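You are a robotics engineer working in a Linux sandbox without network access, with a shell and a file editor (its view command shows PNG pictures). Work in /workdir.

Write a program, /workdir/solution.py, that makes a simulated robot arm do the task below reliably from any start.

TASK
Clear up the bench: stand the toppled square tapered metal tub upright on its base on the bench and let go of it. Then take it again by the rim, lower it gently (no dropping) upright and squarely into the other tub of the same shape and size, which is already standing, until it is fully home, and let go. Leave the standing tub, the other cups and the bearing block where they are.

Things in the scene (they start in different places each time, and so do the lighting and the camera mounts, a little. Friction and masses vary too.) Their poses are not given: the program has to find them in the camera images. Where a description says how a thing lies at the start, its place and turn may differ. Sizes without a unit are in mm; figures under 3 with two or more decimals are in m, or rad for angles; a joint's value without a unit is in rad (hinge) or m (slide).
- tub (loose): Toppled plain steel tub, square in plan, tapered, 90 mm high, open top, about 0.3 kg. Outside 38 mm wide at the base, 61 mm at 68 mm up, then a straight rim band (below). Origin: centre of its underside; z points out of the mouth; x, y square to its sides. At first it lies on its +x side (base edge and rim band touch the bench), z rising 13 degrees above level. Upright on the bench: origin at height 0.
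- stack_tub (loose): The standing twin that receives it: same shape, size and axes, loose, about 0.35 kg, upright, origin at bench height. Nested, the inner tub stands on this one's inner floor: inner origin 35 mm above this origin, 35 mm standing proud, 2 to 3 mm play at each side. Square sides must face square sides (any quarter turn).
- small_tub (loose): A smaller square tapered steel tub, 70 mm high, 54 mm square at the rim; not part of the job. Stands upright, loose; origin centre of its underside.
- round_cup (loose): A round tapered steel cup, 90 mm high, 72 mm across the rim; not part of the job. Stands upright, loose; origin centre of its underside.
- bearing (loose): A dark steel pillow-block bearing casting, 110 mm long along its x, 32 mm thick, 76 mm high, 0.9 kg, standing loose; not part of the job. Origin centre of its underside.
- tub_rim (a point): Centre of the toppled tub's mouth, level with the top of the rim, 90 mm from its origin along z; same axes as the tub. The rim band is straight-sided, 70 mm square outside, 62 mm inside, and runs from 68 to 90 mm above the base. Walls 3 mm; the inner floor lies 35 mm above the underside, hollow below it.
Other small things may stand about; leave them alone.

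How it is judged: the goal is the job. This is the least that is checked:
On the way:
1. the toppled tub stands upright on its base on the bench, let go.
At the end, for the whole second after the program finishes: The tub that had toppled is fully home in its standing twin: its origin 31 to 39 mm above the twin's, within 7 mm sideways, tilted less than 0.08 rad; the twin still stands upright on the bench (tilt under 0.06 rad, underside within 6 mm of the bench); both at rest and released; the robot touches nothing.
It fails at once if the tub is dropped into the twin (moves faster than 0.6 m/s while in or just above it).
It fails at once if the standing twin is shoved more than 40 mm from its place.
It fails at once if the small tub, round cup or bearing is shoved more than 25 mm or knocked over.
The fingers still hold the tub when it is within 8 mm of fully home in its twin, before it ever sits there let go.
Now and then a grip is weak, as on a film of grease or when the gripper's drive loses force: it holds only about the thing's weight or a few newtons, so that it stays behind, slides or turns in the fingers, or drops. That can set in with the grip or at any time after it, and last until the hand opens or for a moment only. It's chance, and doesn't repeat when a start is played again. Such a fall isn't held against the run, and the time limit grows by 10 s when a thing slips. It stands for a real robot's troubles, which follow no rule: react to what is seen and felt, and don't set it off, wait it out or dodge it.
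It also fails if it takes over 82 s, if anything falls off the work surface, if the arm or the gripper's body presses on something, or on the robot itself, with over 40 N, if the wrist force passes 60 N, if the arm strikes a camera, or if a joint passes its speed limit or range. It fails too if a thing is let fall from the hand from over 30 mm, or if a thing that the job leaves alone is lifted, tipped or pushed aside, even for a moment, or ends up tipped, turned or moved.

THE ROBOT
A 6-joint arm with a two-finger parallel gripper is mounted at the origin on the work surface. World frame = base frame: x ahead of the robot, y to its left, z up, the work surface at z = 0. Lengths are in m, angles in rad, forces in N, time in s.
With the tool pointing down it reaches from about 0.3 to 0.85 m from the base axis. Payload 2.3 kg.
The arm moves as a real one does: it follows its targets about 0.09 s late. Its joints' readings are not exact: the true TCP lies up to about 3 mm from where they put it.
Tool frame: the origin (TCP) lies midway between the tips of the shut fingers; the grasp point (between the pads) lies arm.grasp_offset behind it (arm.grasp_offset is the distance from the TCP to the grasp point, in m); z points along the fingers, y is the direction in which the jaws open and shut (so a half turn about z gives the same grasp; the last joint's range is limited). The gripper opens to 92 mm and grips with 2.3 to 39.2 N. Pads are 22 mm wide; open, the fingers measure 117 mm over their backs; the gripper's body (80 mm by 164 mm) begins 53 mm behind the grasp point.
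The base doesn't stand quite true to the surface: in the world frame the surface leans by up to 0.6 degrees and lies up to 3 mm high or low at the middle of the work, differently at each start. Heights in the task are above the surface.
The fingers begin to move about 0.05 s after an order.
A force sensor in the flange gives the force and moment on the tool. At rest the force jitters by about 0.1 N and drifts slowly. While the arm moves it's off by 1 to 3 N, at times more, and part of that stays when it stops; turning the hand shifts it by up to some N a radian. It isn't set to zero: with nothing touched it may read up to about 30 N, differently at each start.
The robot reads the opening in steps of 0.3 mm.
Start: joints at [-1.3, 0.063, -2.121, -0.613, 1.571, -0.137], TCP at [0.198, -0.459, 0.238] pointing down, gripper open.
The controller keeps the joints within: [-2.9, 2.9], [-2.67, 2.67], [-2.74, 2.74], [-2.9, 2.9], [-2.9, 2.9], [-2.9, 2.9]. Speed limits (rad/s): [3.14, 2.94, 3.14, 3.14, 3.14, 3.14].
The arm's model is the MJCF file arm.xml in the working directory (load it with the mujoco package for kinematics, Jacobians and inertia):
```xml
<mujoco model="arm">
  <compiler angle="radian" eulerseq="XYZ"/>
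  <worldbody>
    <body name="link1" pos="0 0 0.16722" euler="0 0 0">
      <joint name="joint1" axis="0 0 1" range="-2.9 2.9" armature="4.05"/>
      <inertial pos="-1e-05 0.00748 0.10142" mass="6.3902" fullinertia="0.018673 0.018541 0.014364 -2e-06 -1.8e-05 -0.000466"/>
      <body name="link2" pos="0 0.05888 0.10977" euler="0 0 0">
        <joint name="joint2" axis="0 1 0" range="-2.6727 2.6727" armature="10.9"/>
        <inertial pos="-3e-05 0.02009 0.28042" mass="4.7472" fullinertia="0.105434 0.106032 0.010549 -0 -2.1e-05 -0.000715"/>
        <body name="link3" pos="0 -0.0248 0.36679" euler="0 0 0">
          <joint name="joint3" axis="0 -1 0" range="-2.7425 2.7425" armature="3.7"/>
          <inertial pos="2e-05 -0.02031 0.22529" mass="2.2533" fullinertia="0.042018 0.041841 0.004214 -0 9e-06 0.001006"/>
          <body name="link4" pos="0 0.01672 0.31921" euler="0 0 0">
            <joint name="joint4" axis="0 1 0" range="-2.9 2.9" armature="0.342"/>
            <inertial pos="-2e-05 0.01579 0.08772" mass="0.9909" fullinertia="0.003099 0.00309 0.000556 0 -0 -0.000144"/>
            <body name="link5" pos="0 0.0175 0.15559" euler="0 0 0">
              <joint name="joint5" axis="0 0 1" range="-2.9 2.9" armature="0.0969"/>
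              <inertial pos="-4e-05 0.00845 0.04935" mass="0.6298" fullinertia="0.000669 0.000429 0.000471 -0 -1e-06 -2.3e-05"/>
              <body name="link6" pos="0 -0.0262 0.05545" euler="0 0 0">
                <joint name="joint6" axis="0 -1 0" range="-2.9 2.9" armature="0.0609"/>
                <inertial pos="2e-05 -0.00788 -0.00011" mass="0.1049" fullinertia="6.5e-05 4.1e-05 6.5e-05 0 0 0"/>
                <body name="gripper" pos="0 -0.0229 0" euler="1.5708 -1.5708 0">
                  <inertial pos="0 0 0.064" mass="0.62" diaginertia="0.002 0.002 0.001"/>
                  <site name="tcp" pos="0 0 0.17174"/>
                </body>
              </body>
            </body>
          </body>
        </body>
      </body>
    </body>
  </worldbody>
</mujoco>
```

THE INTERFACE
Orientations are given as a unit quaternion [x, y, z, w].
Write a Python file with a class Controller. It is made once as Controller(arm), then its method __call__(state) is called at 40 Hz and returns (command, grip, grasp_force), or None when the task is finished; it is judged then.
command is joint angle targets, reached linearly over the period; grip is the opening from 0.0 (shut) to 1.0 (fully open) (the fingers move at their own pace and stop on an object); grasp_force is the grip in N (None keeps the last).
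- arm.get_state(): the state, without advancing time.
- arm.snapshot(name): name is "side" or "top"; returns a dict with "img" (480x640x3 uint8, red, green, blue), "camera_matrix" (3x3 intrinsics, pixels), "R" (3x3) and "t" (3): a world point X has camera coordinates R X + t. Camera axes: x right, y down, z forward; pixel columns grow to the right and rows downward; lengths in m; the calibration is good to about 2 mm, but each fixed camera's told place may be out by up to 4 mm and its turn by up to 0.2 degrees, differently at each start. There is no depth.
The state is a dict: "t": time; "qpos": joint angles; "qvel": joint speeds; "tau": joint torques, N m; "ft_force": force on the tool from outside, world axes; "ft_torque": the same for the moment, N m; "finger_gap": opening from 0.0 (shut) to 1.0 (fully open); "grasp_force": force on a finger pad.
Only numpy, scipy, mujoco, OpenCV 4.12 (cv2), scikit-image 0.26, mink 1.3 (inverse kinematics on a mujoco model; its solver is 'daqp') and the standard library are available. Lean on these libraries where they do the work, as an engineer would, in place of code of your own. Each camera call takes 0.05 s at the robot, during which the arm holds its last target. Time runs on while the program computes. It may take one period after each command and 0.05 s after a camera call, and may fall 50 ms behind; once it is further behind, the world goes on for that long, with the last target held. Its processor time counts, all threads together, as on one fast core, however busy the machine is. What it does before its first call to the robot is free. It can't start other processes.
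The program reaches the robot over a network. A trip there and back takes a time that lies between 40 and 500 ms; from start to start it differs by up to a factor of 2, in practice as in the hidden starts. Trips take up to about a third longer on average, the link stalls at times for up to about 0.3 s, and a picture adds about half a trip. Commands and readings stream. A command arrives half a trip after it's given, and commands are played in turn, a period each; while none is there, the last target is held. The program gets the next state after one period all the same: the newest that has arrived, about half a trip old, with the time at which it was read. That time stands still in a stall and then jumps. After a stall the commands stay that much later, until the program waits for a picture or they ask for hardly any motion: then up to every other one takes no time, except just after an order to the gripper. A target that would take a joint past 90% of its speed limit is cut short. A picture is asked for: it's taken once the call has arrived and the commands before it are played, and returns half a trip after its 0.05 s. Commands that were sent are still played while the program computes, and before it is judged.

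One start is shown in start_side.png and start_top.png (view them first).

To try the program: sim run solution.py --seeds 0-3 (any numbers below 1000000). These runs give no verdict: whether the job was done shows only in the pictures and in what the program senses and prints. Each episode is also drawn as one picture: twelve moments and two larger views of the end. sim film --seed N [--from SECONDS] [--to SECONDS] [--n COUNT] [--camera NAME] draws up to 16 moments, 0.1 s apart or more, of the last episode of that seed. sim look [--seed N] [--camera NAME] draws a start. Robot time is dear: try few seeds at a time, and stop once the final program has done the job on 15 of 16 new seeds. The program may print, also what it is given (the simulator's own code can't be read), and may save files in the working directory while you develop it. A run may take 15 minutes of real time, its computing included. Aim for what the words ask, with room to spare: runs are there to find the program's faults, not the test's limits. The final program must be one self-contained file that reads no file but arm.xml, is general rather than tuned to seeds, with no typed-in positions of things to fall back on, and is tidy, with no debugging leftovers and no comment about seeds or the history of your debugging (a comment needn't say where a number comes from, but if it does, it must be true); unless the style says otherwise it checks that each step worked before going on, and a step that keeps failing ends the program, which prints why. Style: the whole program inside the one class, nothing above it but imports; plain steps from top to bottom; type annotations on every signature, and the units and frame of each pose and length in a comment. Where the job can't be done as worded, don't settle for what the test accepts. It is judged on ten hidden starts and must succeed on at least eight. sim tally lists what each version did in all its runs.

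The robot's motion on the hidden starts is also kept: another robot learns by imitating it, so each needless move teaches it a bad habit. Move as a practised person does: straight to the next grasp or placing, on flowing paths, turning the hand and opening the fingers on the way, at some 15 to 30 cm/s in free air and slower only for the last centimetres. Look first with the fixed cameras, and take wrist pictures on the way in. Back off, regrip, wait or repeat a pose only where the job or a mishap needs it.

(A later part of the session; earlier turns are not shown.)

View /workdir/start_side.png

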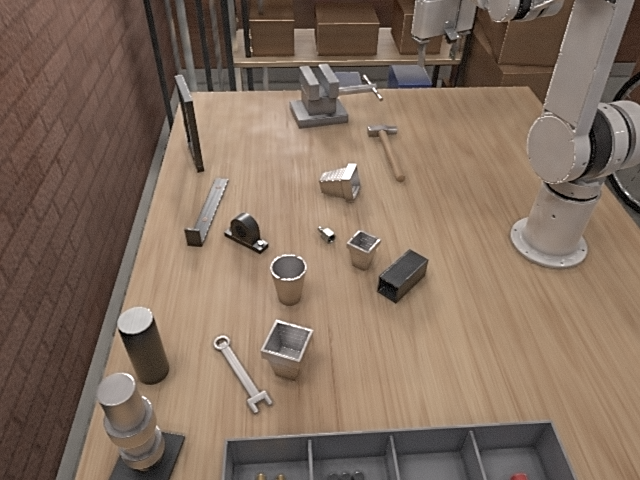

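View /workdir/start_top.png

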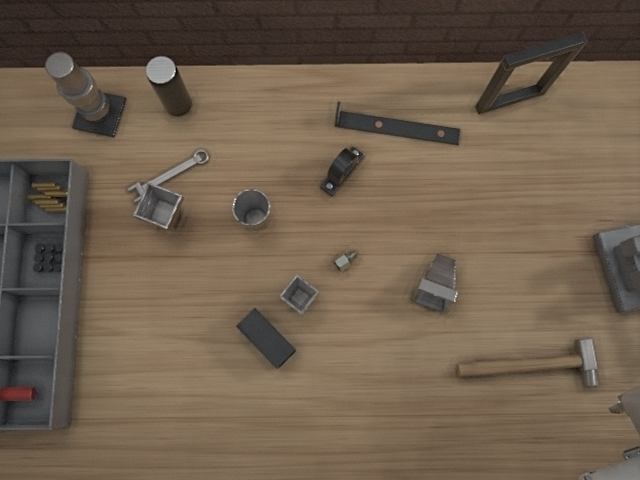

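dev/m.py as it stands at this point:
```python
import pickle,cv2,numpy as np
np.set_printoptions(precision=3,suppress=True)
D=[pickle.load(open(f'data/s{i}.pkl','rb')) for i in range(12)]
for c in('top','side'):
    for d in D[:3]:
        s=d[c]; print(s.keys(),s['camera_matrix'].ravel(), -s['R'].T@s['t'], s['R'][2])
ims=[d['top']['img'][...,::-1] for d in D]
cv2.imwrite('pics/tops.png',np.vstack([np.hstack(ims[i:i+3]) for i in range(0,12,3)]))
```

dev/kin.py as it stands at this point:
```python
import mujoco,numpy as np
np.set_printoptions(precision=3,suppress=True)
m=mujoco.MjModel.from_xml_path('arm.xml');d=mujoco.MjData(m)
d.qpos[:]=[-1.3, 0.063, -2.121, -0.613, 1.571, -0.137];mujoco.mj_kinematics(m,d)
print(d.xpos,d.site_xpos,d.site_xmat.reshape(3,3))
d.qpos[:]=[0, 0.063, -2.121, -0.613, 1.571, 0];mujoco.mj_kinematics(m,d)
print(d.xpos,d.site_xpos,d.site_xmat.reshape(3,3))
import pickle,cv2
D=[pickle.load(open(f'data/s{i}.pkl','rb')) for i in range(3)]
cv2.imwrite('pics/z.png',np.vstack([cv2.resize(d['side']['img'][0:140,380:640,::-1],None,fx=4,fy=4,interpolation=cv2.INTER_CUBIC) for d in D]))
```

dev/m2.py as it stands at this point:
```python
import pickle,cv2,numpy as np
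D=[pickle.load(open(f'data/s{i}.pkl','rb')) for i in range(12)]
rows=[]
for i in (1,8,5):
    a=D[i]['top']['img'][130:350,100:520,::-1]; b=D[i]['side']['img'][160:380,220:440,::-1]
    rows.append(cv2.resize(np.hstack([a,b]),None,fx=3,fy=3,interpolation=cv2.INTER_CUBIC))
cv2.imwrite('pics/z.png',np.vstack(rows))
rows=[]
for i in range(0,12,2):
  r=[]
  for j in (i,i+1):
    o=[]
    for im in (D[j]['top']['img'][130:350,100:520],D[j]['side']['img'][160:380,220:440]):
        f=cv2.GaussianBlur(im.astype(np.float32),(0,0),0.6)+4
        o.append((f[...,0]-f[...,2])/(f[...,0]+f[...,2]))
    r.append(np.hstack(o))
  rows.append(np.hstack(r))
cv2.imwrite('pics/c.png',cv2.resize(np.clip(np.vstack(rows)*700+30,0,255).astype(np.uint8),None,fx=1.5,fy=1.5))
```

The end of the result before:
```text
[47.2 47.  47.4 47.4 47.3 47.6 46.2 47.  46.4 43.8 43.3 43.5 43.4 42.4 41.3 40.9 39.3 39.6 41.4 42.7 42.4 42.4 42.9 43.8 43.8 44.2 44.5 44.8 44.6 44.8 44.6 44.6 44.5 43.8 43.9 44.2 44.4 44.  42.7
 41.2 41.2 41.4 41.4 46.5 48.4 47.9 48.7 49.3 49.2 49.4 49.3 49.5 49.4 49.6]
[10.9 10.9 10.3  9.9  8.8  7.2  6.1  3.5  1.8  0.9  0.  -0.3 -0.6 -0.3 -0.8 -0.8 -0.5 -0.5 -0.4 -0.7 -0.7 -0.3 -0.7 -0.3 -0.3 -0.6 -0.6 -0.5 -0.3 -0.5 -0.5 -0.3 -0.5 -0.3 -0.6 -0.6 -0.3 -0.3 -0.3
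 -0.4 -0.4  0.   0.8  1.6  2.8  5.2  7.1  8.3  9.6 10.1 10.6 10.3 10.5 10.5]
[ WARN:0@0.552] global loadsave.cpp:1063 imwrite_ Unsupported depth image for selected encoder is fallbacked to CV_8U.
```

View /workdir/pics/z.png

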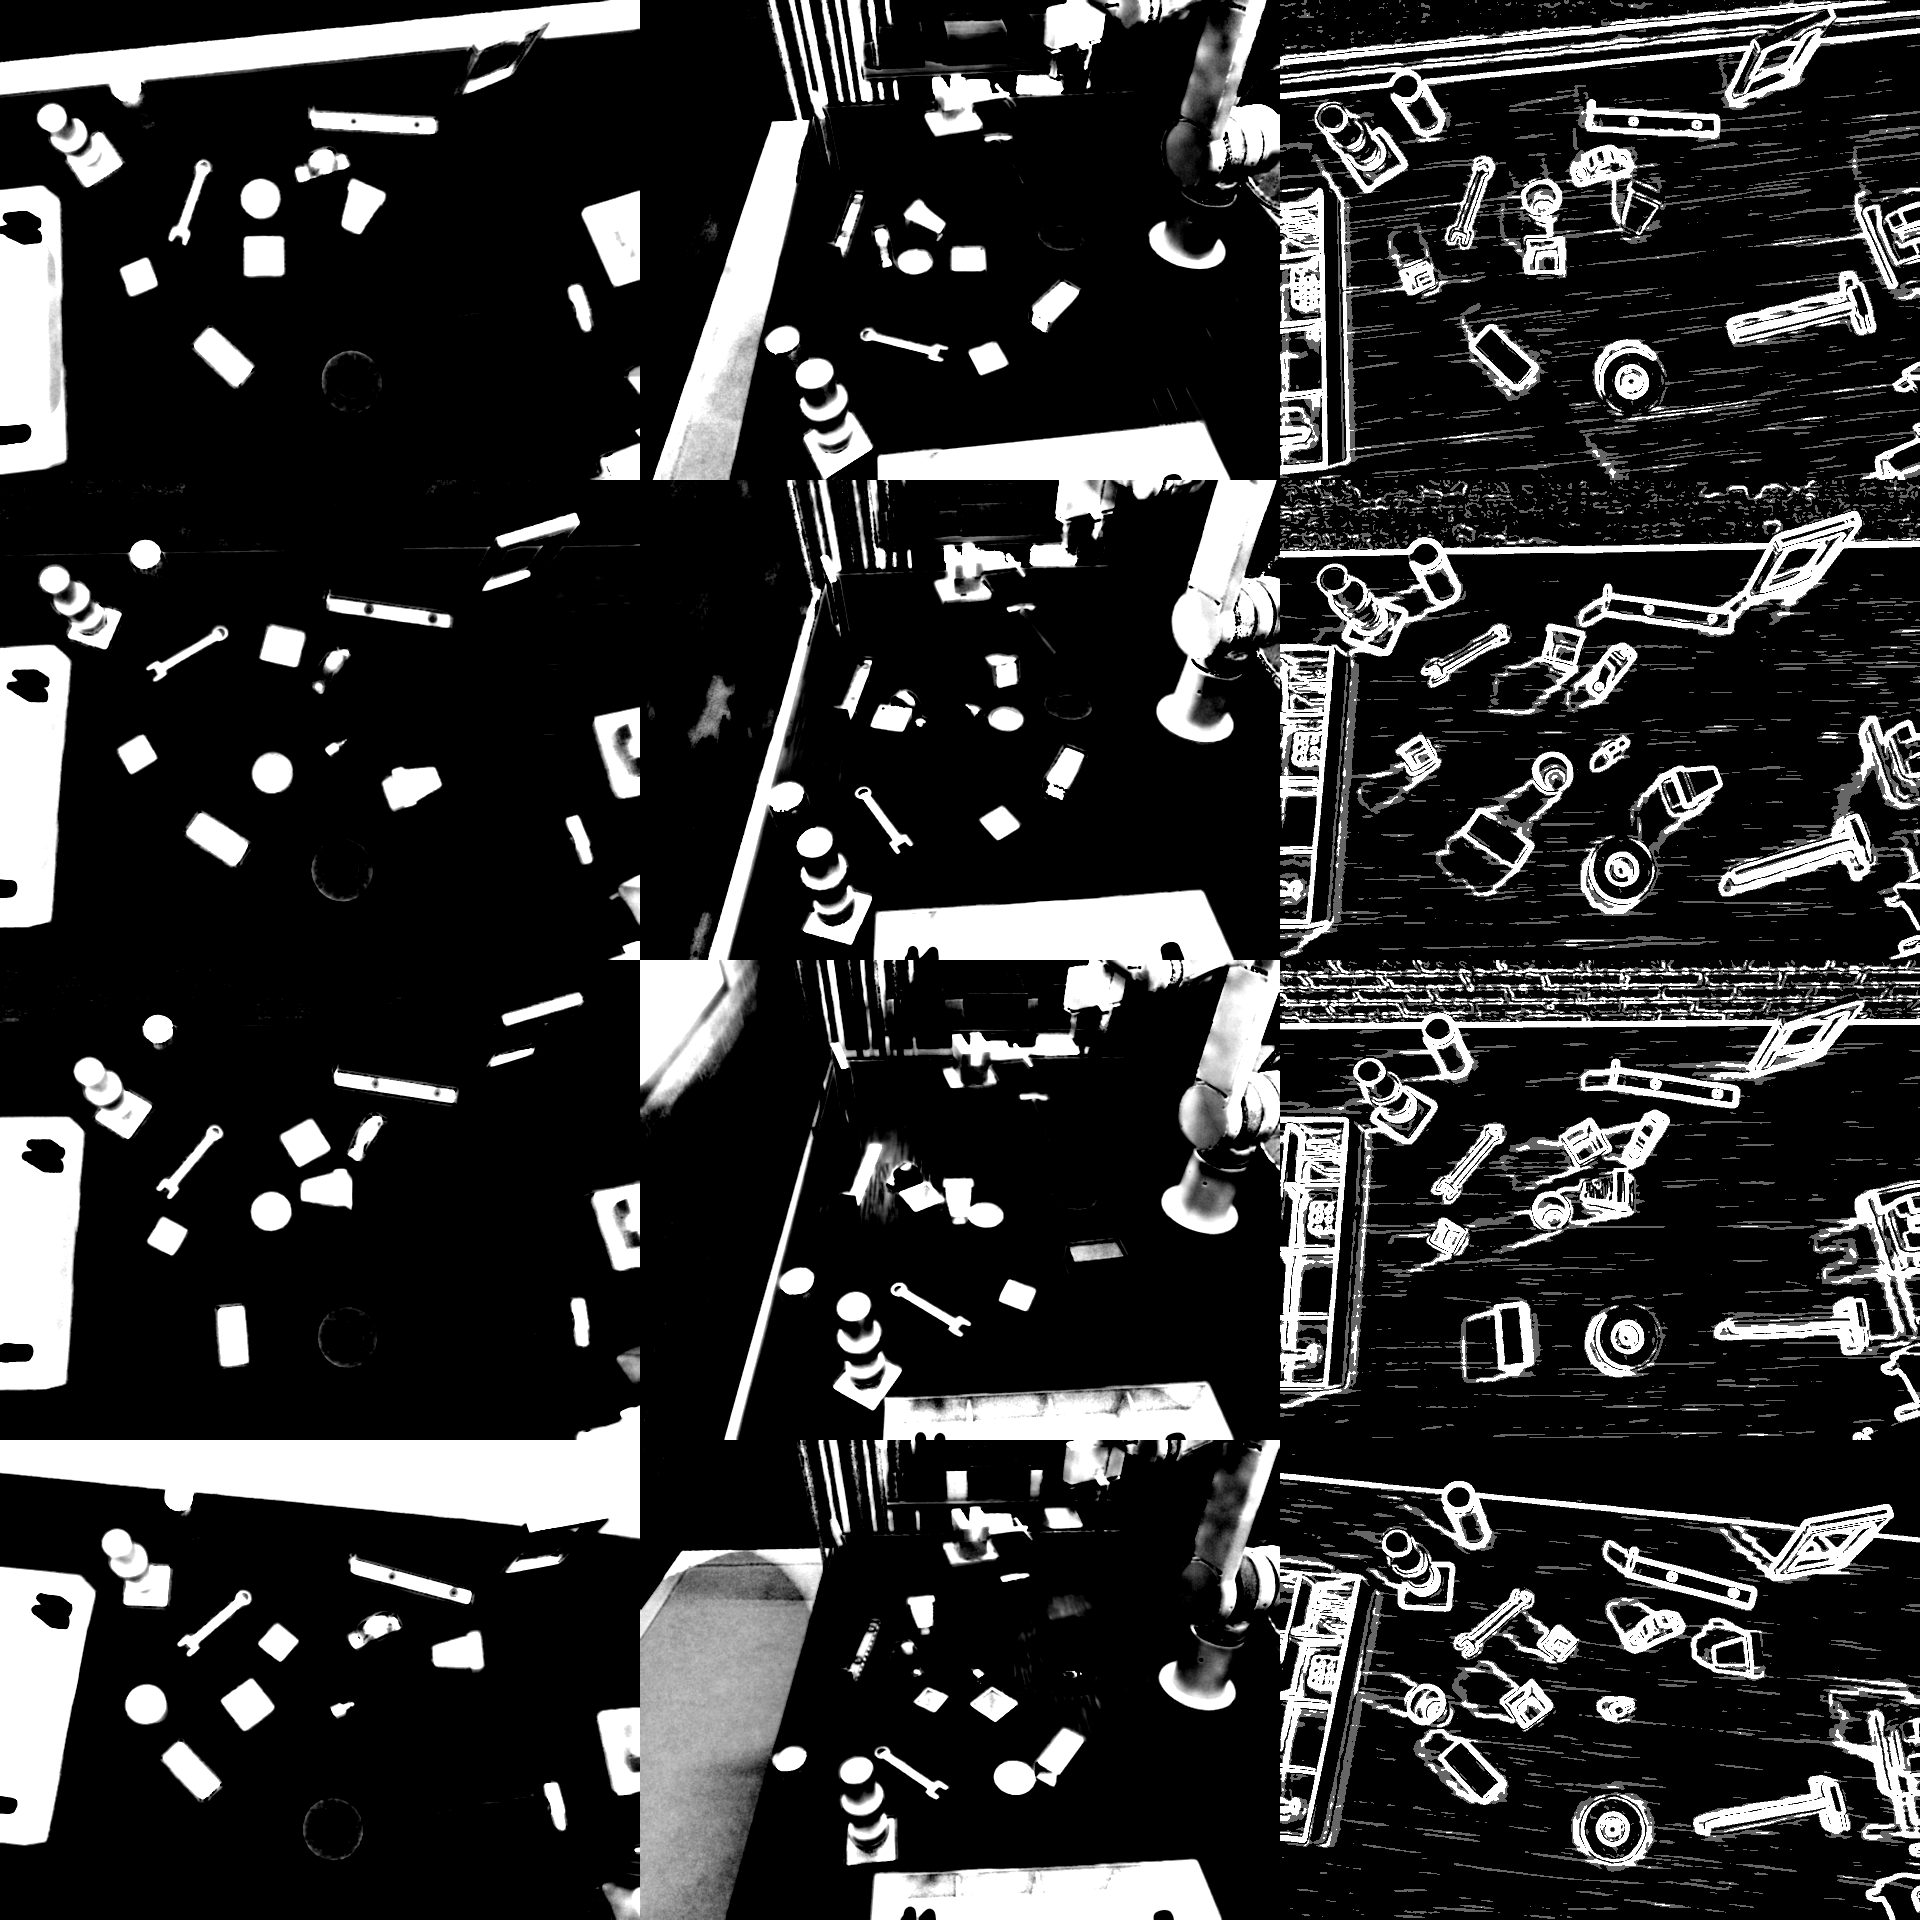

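```bash
cd /workdir; cat > solution.py <<'E'
import itertools
from collections.abc import Generator, Sequence
from types import SimpleNamespace
from typing import Any

import cv2
import mink
import mujoco
import numpy as np
from scipy import ndimage, optimize


class Controller:
    """Stands the toppled tub up on the bench, takes it again by the rim and nests it in its twin.

    Lengths are in m, angles in rad, forces in N, times in s. A pose is (x, y, z, yaw, lean) in the
    world frame: a turn about the vertical, then a lean of the upright axis toward that heading.
    The hand's pose is that of its grasp point; the jaws shut along the (level) axis of the lean.
    A tub's pose is that of the centre of its rim band.
    """

    Command = tuple[np.ndarray, float, float]  # joint targets (rad), opening (0 to 1), grip force (N)

    PERIOD = 0.025  # s
    BAND_HEIGHT = 0.079  # m, centre of the rim band above the tub's underside
    BAND_WIDTH = 0.070  # m, over the outside
    LYING_LEAN = np.radians(76.8)  # rad, axis of a toppled tub from the vertical
    LYING_HEIGHT = 0.0366  # m, centre of a toppled tub's rim band above the bench
    NEST_RISE = 0.035  # m, nested tub above its twin
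    JAW_SPAN = 0.092  # m, fully open
    BACK_OFF = 0.07  # m, along the fingers, to clear the view of a tub just let go
    HOVER = 0.012  # m, underside of the tub above the bench while its pose in the hand is checked
    CARRY_FORCE = 30.0  # N, grip while turning the tub
    SEAT_FORCE = 18.0  # N, grip while lowering, light enough for the pads to slide if the tub jams
    TOUCH_FORCE = 5.0  # N, upward force that counts as contact
    FREE_SPEED = 0.21  # m/s, mean speed of a stroke in free air
    NEAR_SPEED = 0.13  # m/s, mean speed of a stroke toward or away from a thing
    TOUCH_SPEED = 0.014  # m/s, while feeling for contact
    TURN_SPEED = 0.9  # rad/s, mean speed of a turn of the hand
    CELL = 0.005  # m, grid of the bench maps
    MAP_CORNER = np.array([0.1, -0.65, 0.0])  # m, world frame; the maps cover the arm's reach
    MAP_SHAPE = (180, 250, 48)  # cells along world x, y, z
    MAX_TRIES = 4

    def __init__(self, arm: Any) -> None:
        cv2.setNumThreads(1)
        self.arm = arm
        self.model = self.build_model()
        self.scene = mujoco.MjData(self.model)
        self.configuration = mink.Configuration(self.model)
        self.tcp_task = mink.FrameTask("tcp", "site", position_cost=1.0, orientation_cost=0.3, lm_damping=0.01)
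        self.edge_points, self.edge_directions, self.edge_weights = self.tub_edges()
        self.hand_points = self.hand_outline()
        self.grip, self.force = 1.0, self.CARRY_FORCE
        self.camera_shift = {"top": np.zeros(3), "side": np.zeros(3)}  # m, world frame
        self.hand_shift = np.zeros(3)  # m, world frame: place by the joints minus place by the cameras
        self.steps = self.job()

    def __call__(self, state: dict) -> Command | None:
        self.state = state
        try:
            return next(self.steps, None)
        except RuntimeError as reason:
            print(f"Stopped: {reason}")
            return None

    # ------------------------------------------------------------------ the job

    def job(self) -> Generator[Command, None, None]:
        self.joints = np.array(self.state["qpos"])
        self.pose = self.hand_pose(self.joints)
        self.look()
        tub = self.survey()
        plan = self.plan_standing(tub)
        yield from self.glide(plan.reach)
        yield from self.shut(self.CARRY_FORCE)
        yield from self.glide(plan.carry)
        self.look()
        yield from self.feel_down(0.03)
        release = self.pose.copy()
        yield from self.let_go()
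        yield from self.glide([(self.backed_off(self.pose), self.NEAR_SPEED)])
        self.look()
        tub, score = self.fit_tub(plan.stand, [0.01, 0.01, 0, 0.1, 0])
        print(tub, plan.stand, score)
        jaw_axis = self.rotation(release)[:, 1]
        self.hand_shift = jaw_axis * (jaw_axis @ (release - tub)[:3])
        grasp = np.r_[tub[:3] + self.hand_shift, release[3], 0.0]
        yield from self.glide([(self.raised(grasp, 0.03), self.NEAR_SPEED), (grasp, self.NEAR_SPEED)])
        yield from self.shut(self.SEAT_FORCE)
        home = np.r_[self.twin[:2] + self.hand_shift[:2], grasp[2] + self.NEST_RISE, grasp[3] + self.quarter_turn_error(self.twin[3] - tub[3]), 0]
        yield from self.glide([(self.raised(grasp, 0.115), self.FREE_SPEED), (self.raised(home, 0.08), self.FREE_SPEED), (self.raised(home, 0.02), 0.08)])
        yield from self.feel_down(0.03)
        print("depth", self.hand_pose(self.state["qpos"])[2] - home[2])
        yield from self.let_go()
        yield from self.glide([(self.raised(home, 0.09), self.NEAR_SPEED)])
        self.look()

    # ------------------------------------------------------------------ motion

    def command(self, pose: np.ndarray) -> Command:
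        """The next command, toward a hand pose close to the last one."""
        self.pose = pose
        self.joints = self.solve_joints(pose, self.joints, 2)
        return self.joints, self.grip, self.force

    def path(self, start: np.ndarray, strokes: Sequence[tuple[np.ndarray, float]]) -> np.ndarray:
        """Hand poses, one per period, of overlapping minimum-jerk strokes, each a (pose, mean m/s)."""
        steps = np.diff([start] + [pose for pose, _ in strokes], axis=0)
        spans = np.maximum(np.linalg.norm(steps[:, :3], axis=1) / [speed for _, speed in strokes],
                           np.linalg.norm(steps[:, 3:], axis=1) / self.TURN_SPEED).clip(0.4)
        begins = np.r_[0.0, np.cumsum(spans[:-1] - 0.55 * np.minimum(spans[:-1], spans[1:]))]
        times = np.arange(self.PERIOD, (begins + spans).max() + self.PERIOD, self.PERIOD)
        phase = ((times[:, None] - begins) / spans).clip(0, 1)
        return start + (phase ** 3 * (10 - 15 * phase + 6 * phase ** 2)) @ steps

    def glide(self, strokes: Sequence[tuple[np.ndarray, float]]) -> Generator[Command, None, None]:
        for pose in self.path(self.pose, strokes):
            yield self.command(pose)

    def feel_down(self, depth: float) -> Generator[Command, None, bool]:
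        floor = self.pose[2] - depth
        rest = self.state["ft_force"][2]
        while self.pose[2] > floor:
            yield self.command(self.raised(self.pose, -self.TOUCH_SPEED * self.PERIOD))
            if self.state["ft_force"][2] - rest > self.TOUCH_FORCE:
                yield self.command(np.r_[self.pose[:2], self.hand_pose(self.state["qpos"])[2], self.pose[3:]])
                return True
        return False

    def shut(self, force: float) -> Generator[Command, None, bool]:
        self.grip, self.force = 0.0, force
        for _ in range(40):
            yield self.command(self.pose)
        return True

    def let_go(self) -> Generator[Command, None, None]:
        self.grip = 1.0
        for _ in range(30):
            yield self.command(self.pose)

    # ------------------------------------------------------------------ planning

    def plan_standing(self, tub: np.ndarray) -> SimpleNamespace:
        """Chooses how to grip the toppled tub and where to stand it, square with its twin.

        The hand turns through the tub's whole lean, so it leans one way at the pick and the other
        way at the placing. Options are ranked by the hand's room and travel; the best are then
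        checked for the arm's reach and room and for the cameras' view of the stood tub.
        """
        spots, spot_cost = self.free_spots(tub)
        options = []
        for lean, rise in itertools.product(np.radians(np.arange(0, 60, 8)), (0.0, 0.01, 0.02)):
            # rise: m, grasp point above the axis of the lying tub
            pick = np.r_[tub[:3] - rise * self.rotation(tub)[:, 0], tub[3], lean]
            pick_cost = self.hand_cost(pick[None])[0] + 25 * rise + 0.5 * (lean - self.LYING_LEAN / 2) ** 2
            options.append((pick_cost, pick, rise))
        options.sort(key=self.first)
        ranked = []
        for (pick_cost, pick, rise), quarter in itertools.product(options[:8], range(-2, 3)):
            turn = self.quarter_turn_error(self.twin[3] - tub[3]) + quarter * np.pi / 2
            yaw = tub[3] + turn
            stands = np.c_[spots, np.tile([self.BAND_HEIGHT, yaw, 0.0], (len(spots), 1))]
            places = stands + [-rise * np.cos(yaw), -rise * np.sin(yaw), 0, 0, pick[4] - self.LYING_LEAN]
            costs = pick_cost + spot_cost + self.hand_cost(places) + self.hand_cost(stands) + 0.12 * turn ** 2
            ranked += [(costs[i], pick, places[i], stands[i]) for i in np.argsort(costs)[:5]]
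        ranked.sort(key=self.first)

        best = SimpleNamespace(cost=np.inf)
        for count, (cost, pick, place, stand) in enumerate(ranked):
            if cost > best.cost or (count >= 40 and best.cost < np.inf):
                break
            pick, place, stand, lying = self.least_wrist_turn(np.array([pick, place, stand, tub]))
            joints = [self.reachable(pose) for pose in (pick, place, self.backed_off(place))]
            if any(q is None for q in joints):
                continue
            cost += sum(self.arm_cost(q) for q in joints[:2]) + 0.6 * sum(self.view_cost(q, stand) for q in joints[1:])
            if cost < best.cost:
                best = SimpleNamespace(cost=cost, pick=pick, place=place, stand=stand, lying=lying)
        if best.cost > 20:
            raise RuntimeError("no way to stand the tub up clear of the things around it")
        best.reach = self.route(self.pose, best.pick, None)
        best.carry = self.route(best.pick, self.raised(best.place, self.HOVER), best.lying)
        return best

    def free_spots(self, tub: np.ndarray) -> tuple[np.ndarray, np.ndarray]:
        """Bare places (world x, y) to stand the tub, near the twin and on the way to it, with costs."""
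        spots = self.grid()[::3, ::3].reshape(-1, 2)
        room = self.bare_room[::3, ::3].ravel()
        to_twin = np.linalg.norm(spots - self.twin[:2], axis=1)
        radius = np.linalg.norm(spots, axis=1)
        cost = (2 * np.linalg.norm(spots - tub[:2], axis=1) + 5 * to_twin + 25 * (0.065 - room).clip(0)
                + 20 * (0.12 - to_twin).clip(0) + 10 * (np.abs(radius - 0.56) - 0.12).clip(0))
        order = [i for i in np.argsort(cost) if room[i] > 0.04]
        chosen: list[int] = []
        for i in order[:250]:
            if not chosen or np.linalg.norm(spots[chosen] - spots[i], axis=1).min() > 0.028:
                chosen.append(i)
        if not chosen:
            raise RuntimeError("no bare place on the bench to stand the tub")
        return spots[chosen[:30]], cost[chosen[:30]]

    def route(self, start: np.ndarray, goal: np.ndarray, tub: np.ndarray | None) -> list[tuple[np.ndarray, float]]:
        """The lowest up, over and down strokes that clear everything. tub: pose of a held tub at the start."""
        points = self.hand_points
        if tub is not None:
            points = np.r_[points, (self.to_world(self.edge_points[::3], tub) - start[:3]) @ self.rotation(start)]
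        for height in np.arange(max(goal[2] + 0.04, 0.13), 0.28, 0.02):  # m, grasp point above the bench
            strokes = [(np.r_[goal[:2], height, goal[3:]], self.FREE_SPEED), (goal, self.NEAR_SPEED)]
            if start[2] < height - 0.005:
                strokes.insert(0, (np.r_[start[:2], height, start[3:]], self.NEAR_SPEED * 1.3))
            poses = self.path(start, strokes)[::3]
            room = self.room(self.to_world(points, poses)).min(axis=1)
            # Near either end the hand can have no more room than it has at that end.
            wanted = np.minimum.reduce([room[end] - 0.003 + 0.5 * np.linalg.norm((poses - poses[end])[:, :2], axis=1)
                                        for end in (0, -1)]).clip(max=0.025)
            if (room >= wanted).all():
                break
        return strokes

    def least_wrist_turn(self, poses: np.ndarray) -> np.ndarray:
        """Of the half turns that give the same grips, the one easiest on the last joint for poses 0 and 1."""
        options = []
        for half in range(-3, 4):
            turned = poses * [1, 1, 1, 1, (-1) ** half] + [0, 0, 0, half * np.pi, 0]
            wrist = np.arctan2(turned[:2, 1], turned[:2, 0]) - turned[:2, 3]
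            options.append((abs(turned[0, 3] - self.pose[3]) + 10 * max(np.abs(wrist).max() - 2.2, 0), turned))
        return min(options, key=self.first)[1]

    def hand_cost(self, poses: np.ndarray) -> np.ndarray:
        """Cost of each hand pose for lack of room, and for leaning toward the base, which lowers the forearm."""
        points = self.to_world(self.hand_points, poses)
        room = self.room(points).min(axis=1)
        low = points[:, self.hand_points[:, 2] > 0.05, 2].min(axis=1)  # m, gripper body above the bench
        inward = -np.sin(poses[:, 4]) * np.cos(poses[:, 3] - np.arctan2(poses[:, 1], poses[:, 0]))
        return 3 * ((0.025 - room).clip(0) / 0.02) ** 3 + 50 * (0.045 - low).clip(0) + 8 * (inward - 0.3).clip(0)

    def arm_cost(self, joints: np.ndarray) -> float:
        """Cost of a posture for lack of room around the wrist and for nearness to a singularity."""
        self.set_scene(joints)
        links = np.array([self.scene.body(name).xpos for name in ("link4", "link5", "link6", "gripper")])
        room = min(self.room(links).min() - 0.05, links[:, 2].min() - 0.09)
        return 100 * max(0.03 - room, 0) + 4 * max(0.65 - np.sin(joints[4]), 0) + 4 * max(joints[2] + 0.7, 0)

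    def view_cost(self, joints: np.ndarray, tub: np.ndarray) -> float:
        """How much of the tub's rim the arm hides: 0 if both cameras see all of it, 2 if neither sees any."""
        self.set_scene(joints, tub)
        rim = self.to_world(self.edge_points[self.edge_weights > 1][::2], tub)
        hidden = [1 - self.visible(view, rim).mean() for view in self.views]
        return 0.5 * sum(hidden) + min(hidden)

    def room(self, points: np.ndarray) -> np.ndarray:
        """Distance (m) from world points to the nearest thing that is to be left alone."""
        cells = np.rint((points - self.MAP_CORNER) / self.CELL).astype(int).clip(0, np.array(self.MAP_SHAPE) - 1)
        return self.distances[cells[..., 2], cells[..., 0], cells[..., 1]]

    # ------------------------------------------------------------------ seeing

    def look(self) -> None:
        self.views = [self.develop(self.arm.snapshot(name), self.camera_shift[name]) for name in ("top", "side")]
        self.state = self.arm.get_state()

    def develop(self, shot: dict, shift: np.ndarray) -> SimpleNamespace:
        """Turns a picture into maps of steel, darkness and edges. shift: correction of the camera's place."""
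        red, green, blue = cv2.split(shot["img"].astype(np.float32) + 4)
        light = (red + green + blue) / 3
        # The bench is warm in colour, in shadow too; steel that faces up is grey.
        warmth = cv2.GaussianBlur((red - blue) / (red + blue), (0, 0), 0.7)
        steel = ((0.85 - warmth / self.background(warmth * 400).clip(48) * 400) / 0.35).clip(0, 1)
        light = light / self.background(light).clip(20)
        layers = [cv2.GaussianBlur(layer, (0, 0), 0.8)
                  for layer in (np.log(light + 0.2), (red - blue) / self.background(red - blue).clip(20))]
        slopes = cv2.merge([cv2.Sobel(layer, -1, dx, 1 - dx, scale=0.125) for layer in layers for dx in (1, 0)])
        eye = shift - shot["R"].T @ shot["t"]  # m, world frame
        return SimpleNamespace(eye=eye, matrix=shot["camera_matrix"] @ shot["R"], steel=steel, light=light, slopes=slopes)

    def background(self, layer: np.ndarray) -> np.ndarray:
        """The bench's own level in a picture layer that runs from 0 to 255."""
        small = cv2.resize(layer, None, fx=0.125, fy=0.125, interpolation=cv2.INTER_AREA).clip(0, 255).astype(np.uint8)
        return cv2.resize(cv2.medianBlur(small, 19).astype(np.float32), layer.shape[::-1])

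    def survey(self) -> np.ndarray:
        """Finds the twin, the other things and the toppled tub, whose pose it returns."""
        self.twin, score = self.find_rim(self.BAND_WIDTH, 0.09, True)
        if score < 0.6:
            raise RuntimeError("the standing tub is not to be seen")
        cup, _ = self.find_rim(0.072, 0.09, False)
        small, _ = self.find_rim(0.054, 0.07, True)
        self.twin[2] = self.BAND_HEIGHT
        self.align_cameras()
        tub, score = self.find_toppled()
        if score < 0.55:
            raise RuntimeError("the toppled tub is not to be seen")
        self.map_bench(tub, [(self.twin, self.BAND_WIDTH, 0.09, True), (cup, 0.072, 0.09, False), (small, 0.054, 0.07, True)])
        return tub

    def find_rim(self, width: float, height: float, square: bool) -> tuple[np.ndarray, float]:
        """Pose of the best match for the mouth of a standing vessel, and how well it matches (up to 1)."""
        grid = self.grid()
        top, side = (self.sample(view.steel, view, np.dstack([grid, np.full(grid.shape[:2], height)])) for view in self.views)
        offsets = np.dstack(np.mgrid[-13:14, -13:14]) * self.CELL
        support = cv2.blur(side, (7, 7)) * 0.15 - (np.abs(np.linalg.norm(grid, axis=2) - 0.57) > 0.3)
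        matches = []
        for yaw in np.radians(np.arange(0, 90, 7.5)) if square else [0.0]:
            outside = self.outline_distance(offsets, width, yaw, square)
            inner = (1 - np.abs(outside + 0.006) / 0.006).clip(0) + 0.2 * (outside < -0.006)
            outer = (1 - np.abs(outside - 0.006) / 0.006).clip(0)
            match = 0.85 * cv2.filter2D(top, -1, inner / inner.sum() - outer / outer.sum()) + support
            cell = np.unravel_index(match.argmax(), match.shape)
            matches.append((match[cell], np.r_[grid[cell], height, yaw, 0.0]))
        score, pose = max(matches, key=self.first)
        return pose, score

    def align_cameras(self) -> None:
        """Measures the twin with each camera alone and shifts both cameras so that they agree on it."""
        seen = [self.fit_tub(self.twin, [0.014, 0.014, 0, 0.12, 0], [view])[0] for view in self.views]
        # The side camera looks along world y, so it is trusted less in that direction.
        self.twin = seen[0] + np.array([0.45, 0.25, 0, 0.3, 0]) * (seen[1] - seen[0])
        for name, view, pose in zip(("top", "side"), self.views, seen):
            self.camera_shift[name] = (self.twin - pose)[:3]
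            view.eye = view.eye + self.camera_shift[name]

    def find_toppled(self) -> tuple[np.ndarray, float]:
        """Pose of the tub lying on its side, and how well it matches the top picture (up to 1)."""
        grid = self.grid()
        steel = self.sample(self.views[0].steel, self.views[0], np.dstack([grid, np.full(grid.shape[:2], 0.055)]))
        blobs = cv2.GaussianBlur(steel, (0, 0), 3)
        peaks = (blobs == ndimage.maximum_filter(blobs, 7)) & (blobs > 0.6) & (blobs < 0.999)
        peaks &= (np.abs(np.linalg.norm(grid, axis=2) - 0.57) < 0.3) & (np.linalg.norm(grid - self.twin[:2], axis=2) > 0.04)
        trials = np.array([[dx + 0.018 * np.cos(yaw), dy + 0.018 * np.sin(yaw), self.LYING_HEIGHT, yaw, self.LYING_LEAN]
                           for yaw in np.radians(np.arange(-180, 180, 15))
                           for dx, dy in itertools.product(np.linspace(-0.014, 0.014, 5), repeat=2)])
        nudges = np.array([[dx, dy, 0, turn, 0] for dx, dy in itertools.product(np.linspace(-0.006, 0.006, 5), repeat=2)
                           for turn in np.linspace(-0.2, 0.2, 7)])
        matches = [(0.0, trials[0])]
        for peak in grid[peaks]:
            pose = np.r_[peak, 0, 0, 0]
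            for steps in (trials, nudges):
                scores = self.toppled_match(pose + steps)
                pose = pose + steps[scores.argmax()]
            matches.append((scores.max(), pose))
        score, pose = max(matches, key=self.first)
        return self.fit_tub(pose, [0.007, 0.007, 0, 0.15, 0])[0], score

    def toppled_match(self, poses: np.ndarray) -> np.ndarray:
        """For each pose: is there steel on the upper side of such a tub, and none just around it?"""
        view = self.views[0]
        # Tub frame (x, half width, z): stations along the upper side, which faces -x.
        upper = np.array([[-0.019, 0.019, -0.074], [-0.022, 0.022, -0.057], [-0.025, 0.025, -0.04],
                          [-0.029, 0.029, -0.022], [-0.035, 0.035, -0.006], [-0.035, 0.035, 0.006]])
        across = np.array([[1, -1, 1], [1, 0, 1], [1, 1, 1]])[:, None]
        inner = ((upper - [0, 0.005, 0]) * across).reshape(-1, 3)
        outer = np.r_[((upper + [0, 0.006, 0]) * across[::2]).reshape(-1, 3), [-0.018, 0.012, -0.086] * across[:, 0]]
        lips = [[x, 0.025, 0.018] * across[:, 0] for x in (-0.035, 0.035)]
        inner, outer, near_lip, far_lip = (self.sample(view.steel, view, self.to_world(points, poses))
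                                           for points in (inner, outer, *lips))
        return inner.mean(axis=1) - np.c_[outer, np.minimum(near_lip, far_lip)].mean(axis=1)

    def fit_tub(self, guess: np.ndarray, leeway: Sequence[float],
                views: Sequence[SimpleNamespace] | None = None) -> tuple[np.ndarray, float]:
        """The tub pose within guess +- leeway whose edges best match the pictures, and their mean strength."""
        free = np.flatnonzero(leeway)
        edges = self.edges_in_view(guess, views or self.views)

        def misfit(shares: np.ndarray) -> np.ndarray:
            poses = np.tile(guess, (shares.shape[1], 1))
            poses[:, free] += shares.T * np.array(leeway)[free]
            return -self.edge_strength(poses, edges)

        result = optimize.differential_evolution(misfit, [(-1, 1)] * len(free), popsize=16, maxiter=22, tol=0.001, seed=0,
                                                 polish=False, vectorized=True, updating="deferred", mutation=(0.4, 0.8),
                                                 recombination=0.9)
        pose = guess.copy()
        pose[free] += result.x * np.array(leeway)[free]
        return pose, -result.fun

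    def edges_in_view(self, tub: np.ndarray, views: Sequence[SimpleNamespace]) -> list[tuple]:
        """For each camera: the tub's edge points that it sees, their normals in the picture and their weights."""
        self.set_scene(self.state["qpos"], tub)
        points = self.to_world(self.edge_points, tub)
        ahead = self.to_world(self.edge_points + 0.001 * self.edge_directions, tub)
        edges = []
        for view in views:
            seen = self.visible(view, points)
            if seen.any():
                along = self.project(view, ahead[seen]) - self.project(view, points[seen])
                length = np.linalg.norm(along, axis=1)
                edges.append((view, self.edge_points[seen], along[:, ::-1] * [1, -1] / length[:, None],
                              self.edge_weights[seen] * length / length.max()))
        return edges

    def edge_strength(self, poses: np.ndarray, edges: list[tuple]) -> np.ndarray:
        """For each tub pose, the mean strength (0 to 1) of the pictures' edges where the tub's would be."""
        total = np.zeros(len(poses))
        for view, points, normals, weights in edges:
            slopes = self.sample(view.slopes, view, self.to_world(points, poses), cv2.INTER_CUBIC)
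            across = np.abs(slopes[..., ::2] * normals[:, :1] + slopes[..., 1::2] * normals[:, 1:])
            total += (across / (across + 0.12)).mean(axis=2) @ weights
        return total / (sum(weights.sum() for *_, weights in edges) + 5)

    def visible(self, view: SimpleNamespace, points: np.ndarray) -> np.ndarray:
        """Which world points a camera sees past the arm and the tub as set in the scene."""
        rays = points - view.eye
        reach = np.linalg.norm(rays, axis=1)
        hit = np.zeros(1, np.int32)
        hits = np.array([mujoco.mj_ray(self.model, self.scene, view.eye, ray, None, 1, -1, hit) for ray in rays / reach[:, None]])
        return (hits < 0) | (hits > reach - 0.002)

    def map_bench(self, tub: np.ndarray, vessels: list[tuple[np.ndarray, float, float, bool]]) -> None:
        """Maps the room around all but the toppled tub. vessels: (pose, rim width, height, square)."""
        top, side = self.views
        grid = self.grid()
        solid, marked = [], []
        for view in self.views:
            solid.append(((view.steel > 0.5) | (view.light < 0.42)).astype(np.uint8))
            smooth = cv2.GaussianBlur(view.slopes, (0, 0), 1.2)
            marked.append(solid[-1] | (np.hypot(smooth[..., 0], smooth[..., 1]) > 0.032))
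        # What the known shapes explain is taken out of the top picture.
        outlines = [self.to_world(self.edge_points, tub)]
        outlines += [self.to_world(self.edge_points * [width / self.BAND_WIDTH, width / self.BAND_WIDTH, height / 0.09],
                                   np.r_[pose[:2], self.BAND_HEIGHT * height / 0.09, pose[3:]]) for pose, width, height, _ in vessels]
        for outline in outlines:
            hull = cv2.convexHull(np.rint(self.project(top, outline)).astype(np.int32))
            cv2.fillConvexPoly(solid[0], hull, 0)
            cv2.polylines(solid[0], [hull], True, 0, 5)
        # Anything else is taken to be as tall as a column that stays inside its outline in both pictures.
        masks = [cv2.morphologyEx(mask, cv2.MORPH_CLOSE, np.ones((7, 7), np.uint8)) for mask in (solid[0], marked[1])]
        heights = np.zeros(grid.shape[:2])
        cells = np.argwhere(self.sample(masks[0], top, np.dstack([grid, heights])))
        for height in np.arange(0.005, 0.2, 0.01):
            points = np.c_[grid[tuple(cells.T)], np.full(len(cells), height)][None]
            heights[tuple(cells.T)] = height + 0.005
            cells = cells[(self.sample(masks[0], top, points) & self.sample(masks[1], side, points))[0] > 0]
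            if not len(cells):
                break
        for pose, width, height, square in vessels:
            heights[self.outline_distance(grid - pose[:2], width, pose[3], square) < 0.002] = height
        self.heights = heights

        levels = np.arange(self.MAP_SHAPE[2]) * self.CELL
        squares = np.array([self.distance_map(heights > level - 0.001).clip(max=0.1) ** 2 for level in levels.clip(0.002)])
        nearest = squares.copy()
        for drop in range(1, 18):
            np.minimum(nearest[drop:], squares[:-drop] + np.float32((drop * self.CELL) ** 2), out=nearest[drop:])
        self.distances = np.sqrt(nearest)

        # Wood-coloured things show only by their edges; specks of grain are ignored.
        _, labels, stats, _ = cv2.connectedComponentsWithStats(marked[0])
        things = (stats[:, cv2.CC_STAT_AREA] > 60)[labels] & (labels > 0)
        covered = self.sample(things.astype(np.uint8), top, np.dstack([grid, np.zeros(grid.shape[:2])]))
        self.bare_room = self.distance_map((covered > 0) | (heights > 0))

    def distance_map(self, taken: np.ndarray) -> np.ndarray:
        """Distance (m) from each cell of a bench map to the nearest taken cell."""
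        return cv2.distanceTransform((~taken).astype(np.uint8), cv2.DIST_L2, 5).clip(max=200) * np.float32(self.CELL)

    def grid(self) -> np.ndarray:
        """World x, y of the cells of the bench maps."""
        return self.MAP_CORNER[:2] + self.CELL * np.dstack(np.indices(self.MAP_SHAPE[:2]))

    def outline_distance(self, offsets: np.ndarray, width: float, yaw: float, square: bool) -> np.ndarray:
        """How far (m) points at world x, y offsets from a vessel's centre lie outside its rim."""
        turned = offsets @ self.rotation(np.array([0, 0, 0, yaw, 0]))[:2, :2]
        return np.linalg.norm(turned, np.inf if square else 2, axis=-1) - width / 2

    def project(self, view: SimpleNamespace, points: np.ndarray) -> np.ndarray:
        """Pixels (column, row) of world points."""
        rays = (points - view.eye) @ view.matrix.T
        return rays[..., :2] / rays[..., 2:]

    def sample(self, layer: np.ndarray, view: SimpleNamespace, points: np.ndarray, method: int = cv2.INTER_LINEAR) -> np.ndarray:
        """A picture layer's values at a two-dimensional array of world points."""
        return cv2.remap(layer, self.project(view, points).astype(np.float32), None, method)

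    # ------------------------------------------------------------------ models and kinematics

    def build_model(self) -> mujoco.MjModel:
        """The arm with rough shapes (m, each in its link's frame) and a movable tub, for casting lines of sight."""
        spec = mujoco.MjSpec.from_file("arm.xml")
        kind = mujoco.mjtGeom
        for link, radius, length in (("link2", 0.06, 0.367), ("link3", 0.055, 0.319), ("link4", 0.048, 0.156), ("link5", 0.045, 0.055)):
            spec.body(link).add_geom(type=kind.mjGEOM_CAPSULE, size=[radius, 0, 0], fromto=[0, 0, 0, 0, 0, length])
        gripper = spec.body("gripper")
        gripper.add_geom(type=kind.mjGEOM_CAPSULE, size=[0.04, 0, 0], fromto=[0, 0, -0.03, 0, 0, 0.02])
        gripper.add_geom(type=kind.mjGEOM_BOX, size=[0.04, 0.084, 0.045], pos=[0, 0, 0.064])
        for side in (-1, 1):
            gripper.add_geom(type=kind.mjGEOM_BOX, size=[0.013, 0.012, 0.033], pos=[0, side * 0.047, 0.14])
        tub = spec.worldbody.add_body(name="tub", mocap=True)
        corners = np.array(list(itertools.product((-1, 1), repeat=2)))
        taper = np.r_[np.c_[0.018 * corners, [-0.0785] * 4], np.c_[0.03 * corners, [-0.01] * 4]]
        spec.add_mesh(name="taper", uservert=taper.ravel())
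        tub.add_geom(type=kind.mjGEOM_MESH, meshname="taper")
        tub.add_geom(type=kind.mjGEOM_BOX, size=[0.0345, 0.0345, 0.0105])
        return spec.compile()

    def tub_edges(self) -> tuple[np.ndarray, np.ndarray, np.ndarray]:
        """Points on the tub's edges (m, tub axes, from the centre of the rim band), their directions and weights."""
        edges = [  # from, to, number of points, weight
            ([0.035, -0.035, 0.011], [0.035, 0.035, 0.011], 12, 2.0),  # rim, outside
            ([0.031, -0.031, 0.011], [0.031, 0.031, 0.011], 6, 1.0),  # rim, inside
            ([0.035, -0.035, -0.011], [0.035, 0.035, -0.011], 8, 1.0),  # lower edge of the band
            ([0.035, 0.035, -0.011], [0.035, 0.035, 0.011], 3, 1.0),  # corner of the band
            ([0.0185, 0.0185, -0.079], [0.031, 0.031, -0.011], 9, 1.0),  # corner of the taper
            ([0.019, -0.019, -0.079], [0.019, 0.019, -0.079], 5, 1.0)]  # base
        points, directions, weights = [], [], []
        for (start, end, count, weight), quarter in itertools.product(edges, range(4)):
            start, end = np.array([start, end]) @ self.rotation(np.array([0, 0, 0, quarter * np.pi / 2, 0])).T
            points += [start + (end - start) * (i + 0.5) / count for i in range(count)]
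            directions += [(end - start) / np.linalg.norm(end - start)] * count
            weights += [weight] * count
        return np.array(points), np.array(directions), np.array(weights)

    def hand_outline(self) -> np.ndarray:
        """Points on the open hand (m, from the grasp point; y along the jaws, z back toward the wrist)."""
        fingers = itertools.product((-0.011, 0.011), (-0.0585, 0.0585), (-0.0115, 0.01, 0.03))
        underside = itertools.product(np.linspace(-0.04, 0.04, 4), np.linspace(-0.082, 0.082, 9), (0.053,))
        flanks = itertools.product((-0.04, 0.04), np.linspace(-0.082, 0.082, 7), (0.08, 0.11, 0.14))
        return np.array([*fingers, *underside, *flanks])

    def set_scene(self, joints: np.ndarray, tub: np.ndarray | None = None) -> None:
        self.scene.qpos[:] = joints
        if tub is not None:
            self.scene.mocap_pos[0] = tub[:3]
            mujoco.mju_mat2Quat(self.scene.mocap_quat[0], self.rotation(tub).ravel())
        mujoco.mj_kinematics(self.model, self.scene)

    def hand_pose(self, joints: np.ndarray) -> np.ndarray:
        """Pose of the hand at these joint angles."""
        self.set_scene(joints)
        tcp = self.scene.site("tcp")
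        axes = tcp.xmat.reshape(3, 3)
        return np.r_[tcp.xpos - self.arm.grasp_offset * axes[:, 2], np.arctan2(axes[0, 1], -axes[1, 1]), np.arcsin(-axes[2, 0])]

    def solve_joints(self, pose: np.ndarray, seed: np.ndarray, iterations: int) -> np.ndarray:
        """Joint angles near the seed that put the hand at a pose."""
        axes = self.rotation(pose) * [1, -1, -1]
        self.tcp_task.set_target(mink.SE3.from_rotation_and_translation(
            mink.SO3.from_matrix(axes), pose[:3] + self.arm.grasp_offset * axes[:, 2]))
        self.configuration.update(seed)
        for _ in range(iterations):
            self.configuration.integrate_inplace(mink.solve_ik(self.configuration, [self.tcp_task], 1.0, "daqp", 1e-6), 1.0)
        return self.configuration.q.copy()

    def reachable(self, pose: np.ndarray) -> np.ndarray | None:
        """Elbow-up joint angles for a hand pose, or None if it is out of reach or near a joint's limit."""
        bearing = np.arctan2(pose[1], pose[0])
        seed = np.array([bearing - 0.1, 0.4, -1.9, -0.75, np.pi / 2, np.clip(bearing - pose[3], -2.7, 2.7)])
        joints = self.solve_joints(pose, seed, 6)
        reached = np.linalg.norm(self.tcp_task.compute_error(self.configuration)) < 0.002
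        return joints if reached and (np.abs(joints) < self.model.jnt_range[:, 1] - 0.1).all() else None

    def rotation(self, poses: np.ndarray) -> np.ndarray:
        """Rotation matrices of one or many poses."""
        cy, sy, cl, sl = np.cos(poses[..., 3]), np.sin(poses[..., 3]), np.cos(poses[..., 4]), np.sin(poses[..., 4])
        return np.stack([cy * cl, -sy, cy * sl, sy * cl, cy, sy * sl, -sl, 0 * cl, cl], axis=-1).reshape(*cy.shape, 3, 3)

    def to_world(self, points: np.ndarray, poses: np.ndarray) -> np.ndarray:
        """World places of points given in the frame of one or many poses."""
        return points @ np.swapaxes(self.rotation(poses), -1, -2) + poses[..., None, :3]

    def raised(self, pose: np.ndarray, rise: float) -> np.ndarray:
        return pose + [0, 0, rise, 0, 0]

    def backed_off(self, pose: np.ndarray) -> np.ndarray:
        return pose + np.r_[self.BACK_OFF * self.rotation(pose)[:, 2], 0, 0]

    def quarter_turn_error(self, angle: float) -> float:
        """An angle less the nearest whole number of quarter turns."""
        return (angle + np.pi / 4) % (np.pi / 2) - np.pi / 4

    def first(self, option: tuple) -> float:
        return option[0]
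E
cat > dev/off.py <<'E'
import sys,pickle,time,cv2,numpy as np
sys.path.insert(0,'/workdir')
from solution import Controller
np.set_printoptions(precision=3,suppress=True,linewidth=200)
class Arm:
    grasp_offset=0.0115
    def __init__(s,d): s.d=d
    def snapshot(s,n): return s.d[n]
    def get_state(s): return s.d['state']
def crop(c,d,pose,vi,sz=40,z=4):
    v=c.views[vi]; img=d[('top','side')[vi]]['img'][...,::-1]
    ctr=np.rint(c.project(v,c.to_world(np.array([[0,0,-.025]]),pose))[0]).astype(int)
    im=cv2.resize(cv2.getRectSubPix(img.copy(),(2*sz+1,2*sz+1),(float(ctr[0]),float(ctr[1]))),None,fx=z,fy=z,interpolation=cv2.INTER_CUBIC)
    for _,pts,_,_ in c.edges_in_view(pose,[v]):
        for p in c.project(v,c.to_world(pts,pose)):
            q=(p-ctr+sz+.5)*z-.5; cv2.circle(im,(int(round(q[0])),int(round(q[1]))),1,(0,255,0),-1)
    return im
if __name__=='__main__':
  rows=[];maps=[]
  for i in range(int(sys.argv[1]),int(sys.argv[2])):
    d=pickle.load(open(f'data/s{i}.pkl','rb')); c=Controller(Arm(d)); c.state=d['state']
    c.joints=c.state['qpos']; c.pose=c.hand_pose(c.joints)
    t0=time.process_time(); c.look(); t1=time.process_time()
    try:
        tub=c.survey(); t2=time.process_time(); p=c.plan_standing(tub); t3=time.process_time()
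    except RuntimeError as e: print(i,e); continue
    a,b=[c.fit_tub(tub,[.008,.008,0,.12,0],[v]) for v in c.views]
    print(i,'T %.2f %.2f %.2f'%(t1-t0,t2-t1,t3-t2),'shift',(c.camera_shift['top']-c.camera_shift['side'])[:2]*1e3,'sc %.2f %.2f'%(c.find_rim(.07,.09,True)[1],c.find_toppled()[1]),'tub top-side',(a[0]-b[0])[[0,1,3]]*[1e3,1e3,57],'%.2f %.2f'%(a[1],b[1]))
    print('    cost %.2f'%p.cost,'pick',p.pick,'place',p.place,'room',c.room(c.to_world(c.hand_points,np.array([p.pick,p.place]))).min(1),'h',p.reach[0][0][2].round(2),p.carry[0][0][2].round(2),'d %.2f'%np.linalg.norm(p.stand[:2]-c.twin[:2]))
    rows.append(np.hstack([crop(c,d,x,v,30,4) for x in (tub,c.twin) for v in (0,1)]))
    h=cv2.applyColorMap((c.heights*1300).clip(0,255).astype(np.uint8),cv2.COLORMAP_TURBO); h[c.bare_room>.04]=(90,90,90)
    h=cv2.resize(h,None,fx=2.5,fy=2.5,interpolation=cv2.INTER_NEAREST)
    for ps,col in((c.to_world(c.hand_points,p.pick),(255,255,255)),(c.to_world(c.hand_points,p.place),(0,255,255)),(c.to_world(c.edge_points,tub),(0,0,255))):
        for q in (ps[:,:2]-c.MAP_CORNER[:2])/c.CELL*2.5+1: cv2.circle(h,(int(q[1]),int(q[0])),1,col,-1)
    maps.append(h[::-1,::-1])
  while len(rows)%6: rows.append(rows[-1]*0); maps.append(maps[-1]*0)
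  cv2.imwrite('pics/z.png',np.vstack([np.hstack(rows[i:i+2]) for i in range(0,len(rows),2)]))
  cv2.imwrite('pics/c.png',np.vstack([np.hstack(maps[i:i+3]) for i in range(0,len(rows),3)]))
E
OMP_NUM_THREADS=1 python dev/off.py 0 12
```

```text
0 T 0.03 0.24 0.16 shift [-1.459 -0.46 ] sc 0.87 0.98 tub top-side [-2.846 -6.125 -1.545] 0.37 0.45
    cost 2.83 pick [ 0.495 -0.298  0.037 -1.968  0.559] place [ 0.31   0.31   0.079 -1.51  -0.782] room [0.067 0.057] h 0.13 0.25 d 0.16
1 T 0.03 0.23 0.04 shift [ 3.753 -2.781] sc 0.95 0.99 tub top-side [ 0.774 -1.933 -1.039] 0.36 0.40
    cost 2.43 pick [ 0.637 -0.117  0.056 -0.528  0.279] place [ 0.518 -0.055  0.079  1.483 -1.061] room [0.015 0.096] h 0.13 0.13 d 0.12
2 T 0.03 0.24 0.03 shift [1.598 1.143] sc 0.96 1.00 tub top-side [-0.101 -4.004 -1.595] 0.39 0.46
    cost 1.47 pick [ 0.609 -0.241  0.037 -1.781 -0.559] place [ 0.58   0.04   0.079 -1.616  0.782] room [0.059 0.03 ] h 0.13 0.13 d 0.11
3 T 0.01 0.20 0.10 shift [2.48  4.989] sc 0.93 1.00 tub top-side [-0.952  0.622 -0.882] 0.37 0.42
    cost 2.76 pick [ 0.519 -0.181  0.037 -0.854 -0.279] place [ 0.55   0.235  0.079 -1.176  1.061] room [0.039 0.014] h 0.13 0.23 d 0.12
4 T 0.01 0.23 0.14 shift [ 2.788 -0.112] sc 0.92 0.97 tub top-side [ 2.13  -0.984  1.757] 0.34 0.36
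    cost 1.56 pick [ 0.613 -0.212  0.037  0.479 -0.14 ] place [ 0.505 -0.065  0.079 -1.062  1.201] room [0.1   0.074] h 0.13 0.13 d 0.12
5 T 0.01 0.23 0.10 shift [ 0.336 -0.337] sc 0.91 0.95 tub top-side [-4.414 -1.638 -6.347] 0.40 0.43
    cost 2.12 pick [ 0.501 -0.315  0.037 -1.054 -0.279] place [ 0.535  0.04   0.079 -1.334  1.061] room [0.052 0.02 ] h 0.13 0.17 d 0.16
6 T 0.02 0.23 0.10 shift [-0.391 -3.693] sc 0.94 1.00 tub top-side [ 2.521 -6.667 -2.42 ] 0.35 0.41
    cost 1.66 pick [ 0.43  -0.156  0.037 -1.23  -0.419] place [ 0.61  -0.11   0.079 -1.829  0.922] room [0.047 0.054] h 0.13 0.13 d 0.18
7 T 0.02 0.23 0.07 shift [ 3.191 -0.355] sc 0.90 0.98 tub top-side [-0.703 -0.813 -0.248] 0.38 0.44
    cost 2.32 pick [ 0.568 -0.163  0.037  0.138 -0.279] place [ 0.52   0.145  0.079 -0.338  1.061] room [0.044 0.018] h 0.13 0.17 d 0.12
8 T 0.02 0.24 0.16 shift [ 1.068 -1.895] sc 0.91 0.99 tub top-side [ 2.172  2.976 -0.191] 0.37 0.38
    cost 4.62 pick [ 0.569 -0.046  0.056  1.533 -0.559] place [ 0.59  -0.157  0.079 -1.04   0.782] room [0.007 0.029] h 0.13 0.19 d 0.18
9 T 0.02 0.22 0.17 shift [-1.01  6.14] sc 0.91 0.96 tub top-side [-0.111 -7.16  -0.405] 0.35 0.39
    cost 2.61 pick [ 0.652 -0.287  0.037  1.708 -0.419] place [ 0.445  0.025  0.079 -0.801  0.922] room [0.057 0.021] h 0.13 0.17 d 0.12
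10 T 0.01 0.22 0.18 shift [5.971 1.724] sc 0.87 1.00 tub top-side [-0.816  0.6    0.132] 0.40 0.37
    cost 2.56 pick [ 0.52  -0.329  0.037 -1.177  0.698] place [ 0.61  -0.095  0.079 -1.84  -0.642] room [0.071 0.023] h 0.13 0.13 d 0.19
11 T 0.01 0.20 0.10 shift [11.061  2.383] sc 0.91 1.00 tub top-side [-0.072  1.874  0.727] 0.42 0.43
    cost 2.08 pick [ 0.454 -0.254  0.037 -1.579 -0.559] place [ 0.505  0.1    0.079 -0.548  0.782] room [0.088 0.027] h 0.13 0.17 d 0.13
```

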